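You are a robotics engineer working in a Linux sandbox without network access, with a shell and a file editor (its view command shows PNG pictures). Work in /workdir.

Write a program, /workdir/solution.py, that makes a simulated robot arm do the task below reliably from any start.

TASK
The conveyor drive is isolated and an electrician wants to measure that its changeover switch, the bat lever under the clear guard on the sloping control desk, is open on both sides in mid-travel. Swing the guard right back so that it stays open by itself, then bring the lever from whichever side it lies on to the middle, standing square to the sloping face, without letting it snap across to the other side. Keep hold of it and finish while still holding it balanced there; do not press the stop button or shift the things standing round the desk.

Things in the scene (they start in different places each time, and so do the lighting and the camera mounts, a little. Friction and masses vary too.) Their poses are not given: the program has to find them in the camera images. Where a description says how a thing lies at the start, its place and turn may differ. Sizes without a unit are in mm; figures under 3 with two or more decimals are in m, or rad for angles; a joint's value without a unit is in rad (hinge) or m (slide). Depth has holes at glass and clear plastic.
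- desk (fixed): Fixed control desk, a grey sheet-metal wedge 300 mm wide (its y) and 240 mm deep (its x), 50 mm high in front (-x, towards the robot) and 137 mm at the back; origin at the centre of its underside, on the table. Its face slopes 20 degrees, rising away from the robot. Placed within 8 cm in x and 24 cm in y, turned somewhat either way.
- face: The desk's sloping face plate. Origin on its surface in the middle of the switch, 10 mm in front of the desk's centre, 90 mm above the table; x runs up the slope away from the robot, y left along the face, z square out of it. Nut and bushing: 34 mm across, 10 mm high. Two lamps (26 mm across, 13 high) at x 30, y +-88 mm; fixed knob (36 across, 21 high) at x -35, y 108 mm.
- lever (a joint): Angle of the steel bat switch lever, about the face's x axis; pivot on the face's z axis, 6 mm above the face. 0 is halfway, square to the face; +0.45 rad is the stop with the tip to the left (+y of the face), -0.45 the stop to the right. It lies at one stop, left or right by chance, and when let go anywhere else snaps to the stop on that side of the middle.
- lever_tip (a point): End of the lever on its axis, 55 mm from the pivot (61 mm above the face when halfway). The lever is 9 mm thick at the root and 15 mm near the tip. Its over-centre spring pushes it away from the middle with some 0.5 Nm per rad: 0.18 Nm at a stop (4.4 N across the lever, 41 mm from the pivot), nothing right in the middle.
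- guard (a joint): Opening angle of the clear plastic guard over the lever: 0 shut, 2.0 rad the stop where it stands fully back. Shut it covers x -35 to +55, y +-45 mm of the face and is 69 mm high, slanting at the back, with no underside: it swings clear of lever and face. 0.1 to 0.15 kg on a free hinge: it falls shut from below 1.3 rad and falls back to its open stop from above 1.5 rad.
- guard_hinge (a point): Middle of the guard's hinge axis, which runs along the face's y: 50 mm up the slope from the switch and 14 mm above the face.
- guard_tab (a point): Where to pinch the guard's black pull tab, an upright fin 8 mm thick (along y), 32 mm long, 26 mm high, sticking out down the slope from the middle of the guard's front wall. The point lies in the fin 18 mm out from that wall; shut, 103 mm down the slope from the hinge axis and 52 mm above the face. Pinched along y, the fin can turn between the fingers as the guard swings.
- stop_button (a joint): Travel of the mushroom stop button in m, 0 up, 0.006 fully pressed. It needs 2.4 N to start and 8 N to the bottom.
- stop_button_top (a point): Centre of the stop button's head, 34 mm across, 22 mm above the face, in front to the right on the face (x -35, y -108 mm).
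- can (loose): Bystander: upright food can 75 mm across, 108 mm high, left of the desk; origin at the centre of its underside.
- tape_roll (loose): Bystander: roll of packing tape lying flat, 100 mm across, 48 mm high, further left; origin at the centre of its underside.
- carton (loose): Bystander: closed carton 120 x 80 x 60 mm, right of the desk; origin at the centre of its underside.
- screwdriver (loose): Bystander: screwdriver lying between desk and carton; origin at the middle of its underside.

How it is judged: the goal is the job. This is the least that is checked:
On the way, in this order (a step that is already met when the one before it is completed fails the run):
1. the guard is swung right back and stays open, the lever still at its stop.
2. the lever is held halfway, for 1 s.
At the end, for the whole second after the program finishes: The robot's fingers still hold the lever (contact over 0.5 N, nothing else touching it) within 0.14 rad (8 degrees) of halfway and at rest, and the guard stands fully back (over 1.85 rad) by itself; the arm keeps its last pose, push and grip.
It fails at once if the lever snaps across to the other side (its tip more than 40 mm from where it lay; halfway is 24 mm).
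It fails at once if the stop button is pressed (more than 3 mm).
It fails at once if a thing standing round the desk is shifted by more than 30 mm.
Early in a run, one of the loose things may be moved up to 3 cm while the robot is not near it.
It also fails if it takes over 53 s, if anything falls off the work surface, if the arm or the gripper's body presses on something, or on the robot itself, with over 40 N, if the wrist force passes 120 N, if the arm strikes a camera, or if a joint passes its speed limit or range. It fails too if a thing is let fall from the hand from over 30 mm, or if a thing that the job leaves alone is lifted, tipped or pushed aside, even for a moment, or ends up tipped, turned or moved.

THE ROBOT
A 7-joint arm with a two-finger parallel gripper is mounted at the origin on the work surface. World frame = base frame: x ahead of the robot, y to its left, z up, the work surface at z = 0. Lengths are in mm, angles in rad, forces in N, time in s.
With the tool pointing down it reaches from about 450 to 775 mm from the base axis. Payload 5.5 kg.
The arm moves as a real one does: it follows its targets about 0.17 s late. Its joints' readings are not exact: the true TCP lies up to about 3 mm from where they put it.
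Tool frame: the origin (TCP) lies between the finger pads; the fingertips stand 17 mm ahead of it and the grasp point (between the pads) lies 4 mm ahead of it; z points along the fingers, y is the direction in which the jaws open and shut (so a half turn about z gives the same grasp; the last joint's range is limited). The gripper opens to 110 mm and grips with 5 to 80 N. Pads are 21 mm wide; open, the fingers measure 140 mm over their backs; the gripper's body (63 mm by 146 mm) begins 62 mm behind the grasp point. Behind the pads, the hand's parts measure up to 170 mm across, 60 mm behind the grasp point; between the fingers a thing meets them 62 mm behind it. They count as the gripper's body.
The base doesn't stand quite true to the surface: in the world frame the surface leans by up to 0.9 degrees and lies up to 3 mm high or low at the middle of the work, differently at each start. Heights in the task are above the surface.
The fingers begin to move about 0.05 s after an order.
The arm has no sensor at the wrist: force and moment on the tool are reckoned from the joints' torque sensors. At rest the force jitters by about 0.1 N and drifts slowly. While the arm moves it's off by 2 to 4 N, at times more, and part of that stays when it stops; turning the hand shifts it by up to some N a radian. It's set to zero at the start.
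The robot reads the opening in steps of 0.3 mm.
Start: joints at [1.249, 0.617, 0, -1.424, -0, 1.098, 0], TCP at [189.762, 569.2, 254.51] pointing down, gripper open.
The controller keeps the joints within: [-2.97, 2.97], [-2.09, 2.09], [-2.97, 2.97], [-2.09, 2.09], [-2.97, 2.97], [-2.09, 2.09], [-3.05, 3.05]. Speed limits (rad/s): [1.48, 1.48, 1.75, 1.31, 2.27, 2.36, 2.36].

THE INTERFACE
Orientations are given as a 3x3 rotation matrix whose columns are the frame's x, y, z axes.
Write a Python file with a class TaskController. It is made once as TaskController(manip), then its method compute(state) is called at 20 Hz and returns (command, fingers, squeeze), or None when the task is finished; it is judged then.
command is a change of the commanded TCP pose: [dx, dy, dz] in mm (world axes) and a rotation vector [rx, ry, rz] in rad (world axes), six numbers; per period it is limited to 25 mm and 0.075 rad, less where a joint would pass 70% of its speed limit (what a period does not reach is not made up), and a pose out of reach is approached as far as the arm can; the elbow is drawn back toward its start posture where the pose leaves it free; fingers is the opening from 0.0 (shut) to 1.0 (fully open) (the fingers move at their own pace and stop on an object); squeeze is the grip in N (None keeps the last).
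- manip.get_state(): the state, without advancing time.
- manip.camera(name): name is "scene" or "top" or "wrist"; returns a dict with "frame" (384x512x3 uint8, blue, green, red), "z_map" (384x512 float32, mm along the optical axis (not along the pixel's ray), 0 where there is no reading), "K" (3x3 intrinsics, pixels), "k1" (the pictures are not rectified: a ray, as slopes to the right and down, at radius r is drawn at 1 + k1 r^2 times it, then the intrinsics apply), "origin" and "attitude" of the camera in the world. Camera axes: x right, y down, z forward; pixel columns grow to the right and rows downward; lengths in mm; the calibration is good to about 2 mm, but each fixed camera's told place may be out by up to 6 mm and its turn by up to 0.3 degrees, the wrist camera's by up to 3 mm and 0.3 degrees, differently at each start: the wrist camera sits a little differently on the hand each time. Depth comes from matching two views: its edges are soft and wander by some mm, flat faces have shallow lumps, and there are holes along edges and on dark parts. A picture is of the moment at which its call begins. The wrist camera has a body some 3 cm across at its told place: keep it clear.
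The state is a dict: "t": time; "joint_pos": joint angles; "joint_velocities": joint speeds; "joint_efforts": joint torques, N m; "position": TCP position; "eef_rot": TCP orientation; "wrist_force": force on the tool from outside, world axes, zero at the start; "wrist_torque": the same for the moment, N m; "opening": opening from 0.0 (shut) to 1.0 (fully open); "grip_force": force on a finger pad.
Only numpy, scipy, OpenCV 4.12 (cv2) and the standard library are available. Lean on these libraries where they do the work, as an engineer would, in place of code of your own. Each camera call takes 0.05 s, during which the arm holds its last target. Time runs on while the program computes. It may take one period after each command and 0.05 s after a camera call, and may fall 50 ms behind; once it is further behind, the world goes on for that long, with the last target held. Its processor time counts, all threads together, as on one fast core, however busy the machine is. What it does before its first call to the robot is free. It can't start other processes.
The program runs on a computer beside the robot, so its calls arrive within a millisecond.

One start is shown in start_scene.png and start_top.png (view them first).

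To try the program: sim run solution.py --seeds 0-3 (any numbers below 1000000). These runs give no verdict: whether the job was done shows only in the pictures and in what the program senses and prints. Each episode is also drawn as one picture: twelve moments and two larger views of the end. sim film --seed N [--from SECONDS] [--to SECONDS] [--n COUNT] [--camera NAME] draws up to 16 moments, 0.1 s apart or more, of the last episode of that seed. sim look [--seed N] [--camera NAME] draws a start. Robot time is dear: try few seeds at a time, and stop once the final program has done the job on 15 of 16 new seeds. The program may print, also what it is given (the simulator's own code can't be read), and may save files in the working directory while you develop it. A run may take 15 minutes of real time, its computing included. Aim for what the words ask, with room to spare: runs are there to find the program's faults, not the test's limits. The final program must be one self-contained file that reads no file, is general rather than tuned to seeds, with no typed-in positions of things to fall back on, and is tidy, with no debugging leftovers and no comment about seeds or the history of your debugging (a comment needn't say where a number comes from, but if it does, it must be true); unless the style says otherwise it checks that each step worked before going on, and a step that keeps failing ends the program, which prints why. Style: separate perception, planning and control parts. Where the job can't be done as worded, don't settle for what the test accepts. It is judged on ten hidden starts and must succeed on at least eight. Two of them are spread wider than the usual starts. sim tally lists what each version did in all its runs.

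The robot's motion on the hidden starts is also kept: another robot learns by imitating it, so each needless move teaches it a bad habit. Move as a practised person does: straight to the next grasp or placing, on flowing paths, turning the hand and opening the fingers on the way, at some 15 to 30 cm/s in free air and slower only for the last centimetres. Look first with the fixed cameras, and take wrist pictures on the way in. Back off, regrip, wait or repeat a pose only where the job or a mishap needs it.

```bash
cd /workdir; ls -la; sim --help; nproc
```

View /workdir/start_scene.png

View /workdir/start_top.png

```text
total 584
drwxr-xr-x  3 agent agent   4096 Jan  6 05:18 .
drwxr-xr-x 23 root  root    4096 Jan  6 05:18 ..
drwxr-xr-x  2 agent agent   4096 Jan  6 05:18 pics
-rw-r--r--  1 agent agent 322328 Jan  1  1970 start_scene.png
-rw-r--r--  1 agent agent 260091 Jan  1  1970 start_top.png
usage: sim [-h] {run,look,film,tally} ...

positional arguments:
  {run,look,film,tally}

options:
  -h, --help            show this help message and exit
4
```

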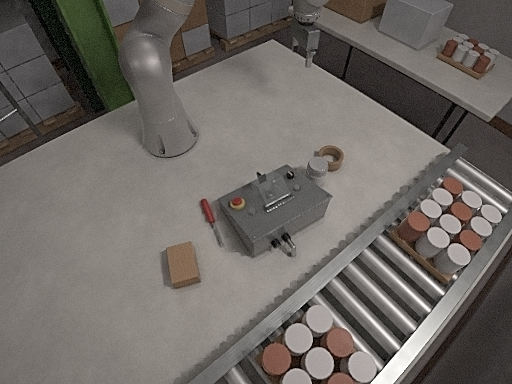

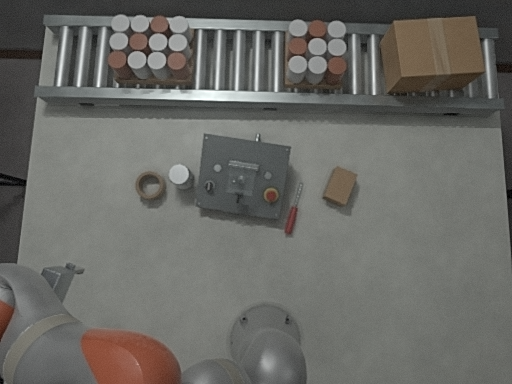

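```bash
cd /workdir; for c in run look film tally; do sim $c -h; done; ls pics; python3 -c "import numpy,scipy,cv2;print(numpy.__version__,scipy.__version__,cv2.__version__)"; python3 -c "import matplotlib"
```

```text
usage: sim run [-h] [--seeds SEEDS] [--film] program

positional arguments:
  program

options:
  -h, --help     show this help message and exit
  --seeds SEEDS
  --film
usage: sim look [-h] [--seed SEED] [--camera CAMERA]

options:
  -h, --help       show this help message and exit
  --seed SEED
  --camera CAMERA
usage: sim film [-h] [--seed SEED] [--from START] [--to STOP] [--n N]
                [--camera CAMERA]

options:
  -h, --help       show this help message and exit
  --seed SEED
  --from START
  --to STOP
  --n N
  --camera CAMERA
usage: sim tally [-h] [program]

positional arguments:
  program

options:
  -h, --help  show this help message and exit
2.3.5 1.16.1 4.12.0
Traceback (most recent call last):
  File "<string>", line 1, in <module>
    import matplotlib
ModuleNotFoundError: No module named 'matplotlib'
```

```bash
cd /workdir; mkdir -p d; cat > grab.py <<'E'
import pickle,os,numpy as np,glob
class TaskController:
    def __init__(s,m):
        s.m=m
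    def compute(s,st):
        n=len(glob.glob('/workdir/d/start*.pkl'))
        d={c:s.m.camera(c) for c in('scene','top','wrist')}
        d['top2']=s.m.camera('top');d['st']=st
        pickle.dump(d,open('/workdir/d/start%d_%d.pkl'%(n,os.getpid()),'wb'))
        print(n,os.getpid(),st if n==0 else '')
        for c in ('scene','top','wrist'): print(c,d[c]['K'].ravel().round(1),d[c]['k1'],d[c]['origin'],np.round(d[c]['attitude'],3).tolist())
        return None
E
time sim run grab.py --seeds 0-5; ls d pics
```

```text
seed 0: ran (1.5 s)
  peaks (forces smoothed over 0.04 s; joint_speed as a share of its limit): {'wrist_N': 0.03, 'joint_speed': 0.0}
  printed:
    0 888 {'t': 0.0, 'joint_pos': array([ 1.24898746e+00,  6.17293097e-01,  2.39434547e-05, -1.42439490e+00,
           -2.25420861e-08,  1.09826723e+00,  2.37356717e-05]), 'joint_velocities': array([-2.75500637e-03, -1.11154601e-03, -2.10599710e-03, -1.25874251e-05,
            1.32621158e-03,  4.70983253e-03,  5.59422067e-04]), 'joint_efforts': array([-2.03176861e-01, -6.03593604e+01, -5.60082656e-01,  2.45686426e+01,
           -6.60294337e-01,  3.17187303e-02,  1.22546706e-02]), 'position': array([189.76070794, 569.2131311 , 254.51619852]), 'eef_rot': array([[-3.16286670e-01, -9.48663527e-01,  5.04732643e-04],
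           [-9.48662248e-01,  3.16287072e-01,  1.55776015e-03],
           [-1.63743065e-03,  1.38779654e-05, -9.99998659e-01]]), 'wrist_force': array([0., 0., 0.]), 'wrist_torque': array([-0.00166265, -0.00107546, -0.00250089]), 'grip_force': 0.0, 'opening': 1.0005882352941178}
    scene [287.    0.  254.8   0.  287.  194.1   0.    0.    1. ] -0.07385497679620205 [ 945.346995   -271.17546464  920.03023821] [[0.581, 0.681, -0.447], [0.814, -0.48, 0.327], [0.009, -0.554, -0.833]]
    top [340.3   0.  259.    0.  340.3 193.2   0.    0.    1. ] -0.012065830667534382 [ 340.19305479   28.02573795 1238.97621957] [[-0.007, -0.987, 0.159], [-1.0, 0.008, 0.005], [-0.006, -0.159, -0.987]]
    wrist [365.4   0.  260.    0.  365.4 191.9   0.    0.    1. ] -0.06130943620037027 [214.23133876 640.83317024 375.78305083] [[0.949, -0.301, -0.093], [-0.315, -0.906, -0.282], [0.001, 0.297, -0.955]]
seed 1: ran (1.5 s)
  peaks (forces smoothed over 0.04 s; joint_speed as a share of its limit): {'wrist_N': 0.05, 'joint_speed': 0.0}
  printed:
    0 891 {'t': 0.0, 'joint_pos': array([ 1.24900282e+00,  6.17307099e-01,  2.91096852e-06, -1.42441006e+00,
            4.25203218e-06,  1.09830729e+00, -6.30922087e-06]), 'joint_velocities': array([-0.00236169, -0.00020616,  0.00296278,  0.00242661,  0.00146471,
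            0.00295942,  0.00125708]), 'joint_efforts': array([-7.20487296e-01, -5.99163585e+01, -7.99232761e-01,  2.47849536e+01,
           -6.78926117e-01, -5.63682101e-03,  1.21051295e-02]), 'position': array([189.75599028, 569.19473461, 254.50237011]), 'eef_rot': array([[-3.16261725e-01, -9.48671851e-01,  4.90781533e-04],
           [-9.48670682e-01,  3.16262106e-01,  1.48944469e-03],
           [-1.56820986e-03,  5.46429701e-06, -9.99998770e-01]]), 'wrist_force': array([0., 0., 0.]), 'wrist_torque': array([ 0.0024679 , -0.00564645,  0.00167056]), 'grip_force': 0.0, 'opening': 1.0005882352941178}
    scene [287.    0.  254.8   0.  287.  194.1   0.    0.    1. ] -0.07385497679620205 [ 958.80791481 -284.17551748  876.40216953] [[0.611, 0.64, -0.466], [0.792, -0.495, 0.358], [-0.002, -0.587, -0.81]]
    top [340.3   0.  259.    0.  340.3 193.2   0.    0.    1. ] -0.012065830667534382 [ 338.00384265   49.9776617  1259.58733352] [[-0.02, -0.988, 0.156], [-1.0, 0.02, -0.0], [-0.003, -0.156, -0.988]]
    wrist [365.4   0.  260.    0.  365.4 191.9   0.    0.    1. ] -0.06130943620037027 [214.23306689 640.83216127 375.77952679] [[0.949, -0.301, -0.093], [-0.315, -0.906, -0.282], [0.001, 0.297, -0.955]]
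seed 2: ran (1.5 s)
  peaks (forces smoothed over 0.04 s; joint_speed as a share of its limit): {'wrist_N': 0.02, 'joint_speed': 0.0}
  printed:
    0 889 {'t': 0.0, 'joint_pos': array([ 1.24902306e+00,  6.17307631e-01,  1.25956371e-05, -1.42439621e+00,
           -1.23302913e-05,  1.09831962e+00,  3.83164851e-06]), 'joint_velocities': array([ 0.00172942,  0.00077514,  0.00156847, -0.00194466,  0.00134602,
            0.00154374,  0.00025345]), 'joint_efforts': array([-7.73098701e-02, -6.04549517e+01, -5.14029224e-01,  2.45223468e+01,
           -6.49380114e-01,  4.21846645e-02, -2.15884970e-03]), 'position': array([189.74405503, 569.20172938, 254.5069893 ]), 'eef_rot': array([[-3.16237507e-01, -9.48679919e-01,  4.99739543e-04],
           [-9.48678753e-01,  3.16237902e-01,  1.48749262e-03],
           [-1.56919096e-03, -3.69133060e-06, -9.99998769e-01]]), 'wrist_force': array([0., 0., 0.]), 'wrist_torque': array([ 0.00062153,  0.00324258, -0.00176603]), 'grip_force': 0.0, 'opening': 1.0005882352941178}
    scene [287.    0.  254.8   0.  287.  194.1   0.    0.    1. ] -0.07385497679620205 [ 962.01926085 -266.74018589  903.22677586] [[0.569, 0.685, -0.454], [0.822, -0.476, 0.313], [-0.002, -0.552, -0.834]]
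    top [340.3   0.  259.    0.  340.3 193.2   0.    0.    1. ] -0.012065830667534382 [ 330.46457301   52.7617351  1261.78951181] [[0.014, -0.986, 0.166], [-1.0, -0.017, -0.014], [0.017, -0.166, -0.986]]
    wrist [365.4   0.  260.    0.  365.4 191.9   0.    0.    1. ] -0.06130943620037027 [214.2385583  640.83543933 375.77626619] [[0.949, -0.301, -0.093], [-0.315, -0.906, -0.282], [0.001, 0.297, -0.955]]
seed 3: ran (1.5 s)
  peaks (forces smoothed over 0.04 s; joint_speed as a share of its limit): {'wrist_N': 0.02, 'joint_speed': 0.0}
  printed:
    0 892 {'t': 0.0, 'joint_pos': array([ 1.24900836e+00,  6.17304926e-01, -2.51122101e-06, -1.42439799e+00,
            2.47515239e-05,  1.09829948e+00,  8.54645589e-06]), 'joint_velocities': array([ 3.03223843e-04,  1.70687507e-03, -5.64475303e-04, -1.14166890e-03,
           -2.60658529e-04, -1.39716474e-03,  4.36546750e-05]), 'joint_efforts': array([ 7.51279158e-01, -6.03828071e+01, -1.06614278e-01,  2.45385661e+01,
           -6.09152180e-01,  4.35105777e-02,  1.49527681e-02]), 'position': array([189.75349624, 569.20369895, 254.50798432]), 'eef_rot': array([[-3.16283597e-01, -9.48664563e-01,  4.83412576e-04],
           [-9.48663353e-01,  3.16283966e-01,  1.51513799e-03],
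           [-1.59025337e-03,  2.06174991e-05, -9.99998735e-01]]), 'wrist_force': array([0., 0., 0.]), 'wrist_torque': array([-0.0016425 , -0.00228337, -0.00349167]), 'grip_force': 0.0, 'opening': 1.0005882352941178}
    scene [287.    0.  254.8   0.  287.  194.1   0.    0.    1. ] -0.07385497679620205 [ 950.10874583 -276.68920395  909.97364146] [[0.578, 0.686, -0.441], [0.816, -0.481, 0.321], [0.008, -0.545, -0.838]]
    top [340.3   0.  259.    0.  340.3 193.2   0.    0.    1. ] -0.012065830667534382 [ 328.04945039   43.65430239 1258.64539707] [[0.023, -0.989, 0.148], [-1.0, -0.021, 0.014], [-0.011, -0.149, -0.989]]
    wrist [365.4   0.  260.    0.  365.4 191.9   0.    0.    1. ] -0.06130943620037027 [214.23357179 640.83353966 375.78066984] [[0.949, -0.301, -0.093], [-0.315, -0.906, -0.282], [0.001, 0.297, -0.955]]
seed 4: ran (1.5 s)
  peaks (forces smoothed over 0.04 s; joint_speed as a share of its limit): {'wrist_N': 0.02, 'joint_speed': 0.0}
  printed:
    4 1664 
    scene [287.    0.  254.8   0.  287.  194.1   0.    0.    1. ] -0.07385497679620205 [ 969.2004382  -245.28317218  906.5601809 ] [[0.569, 0.665, -0.484], [0.822, -0.47, 0.321], [-0.014, -0.58, -0.814]]
    top [340.3   0.  259.    0.  340.3 193.2   0.    0.    1. ] -0.012065830667534382 [ 334.55924608   39.1834329  1265.46330102] [[0.012, -0.987, 0.161], [-1.0, -0.01, 0.013], [-0.011, -0.161, -0.987]]
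    wrist [365.4   0.  260.    0.  365.4 191.9   0.    0.    1. ] -0.06130943620037027 [214.23184505 640.83089467 375.77927251] [[0.949, -0.301, -0.093], [-0.315, -0.906, -0.282], [0.001, 0.297, -0.955]]
seed 5: ran (1.5 s)
  peaks (forces smoothed over 0.04 s; joint_speed as a share of its limit): {'wrist_N': 0.03, 'joint_speed': 0.0}
  printed:
    4 1667 
    scene [287.    0.  254.8   0.  287.  194.1   0.    0.    1. ] -0.07385497679620205 [ 951.68277225 -287.33088995  900.73817095] [[0.59, 0.675, -0.444], [0.807, -0.479, 0.345], [0.02, -0.562, -0.827]]
    top [340.3   0.  259.    0.  340.3 193.2   0.    0.    1. ] -0.012065830667534382 [ 332.66549521   44.69873375 1247.74869726] [[-0.016, -0.988, 0.155], [-1.0, 0.015, -0.006], [0.004, -0.155, -0.988]]
    wrist [365.4   0.  260.    0.  365.4 191.9   0.    0.    1. ] -0.06130943620037027 [214.2376816  640.83605435 375.77846201] [[0.949, -0.301, -0.093], [-0.315, -0.906, -0.282], [0.001, 0.297, -0.955]]
6 run
d:
start0_888.pkl
start0_889.pkl
start0_891.pkl
start0_892.pkl
start4_1664.pkl
start4_1667.pkl

pics:

real	0m4.940s
user	0m0.019s
sys	0m0.004s
```

```bash
cd /workdir; cat > v.py <<'E'
import pickle,glob,cv2,numpy as np
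rows=[]
for f in sorted(glob.glob('d/start*.pkl')):
    d=pickle.load(open(f,'rb'))
    c=d['top'];z=c['z_map']
    v,u=np.mgrid[:384,:512];K=c['K']
    P=np.stack([(u-K[0,2])/K[0,0]*z,(v-K[1,2])/K[1,1]*z,z],-1)@c['attitude'].T+c['origin']
    h=cv2.applyColorMap(np.clip(P[...,2]*1.4+15,0,255).astype('u1'),cv2.COLORMAP_TURBO);h[z==0]=0
    s=np.s_[110:250,130:390]
    rows.append(cv2.resize(np.hstack([c['frame'][s],h[s]]),None,fx=2,fy=2,interpolation=cv2.INTER_CUBIC))
cv2.imwrite('a.png',np.vstack(rows))
cv2.imwrite('b.png',d['wrist']['frame'])
R=d['st']['eef_rot'];print(R.T@(d['wrist']['origin']-d['st']['position']),R.T@d['wrist']['attitude'])
E
python3 v.py
```

View /workdir/a.png

View /workdir/b.png

```text
[ -75.89658704   -0.57457898 -121.14934529] [[-1.65017390e-03  9.54319136e-01  2.98784644e-01]
 [-9.99998495e-01 -1.41493171e-03 -1.00364932e-03]
 [-5.35041882e-04 -2.98785851e-01  9.54320035e-01]]
```

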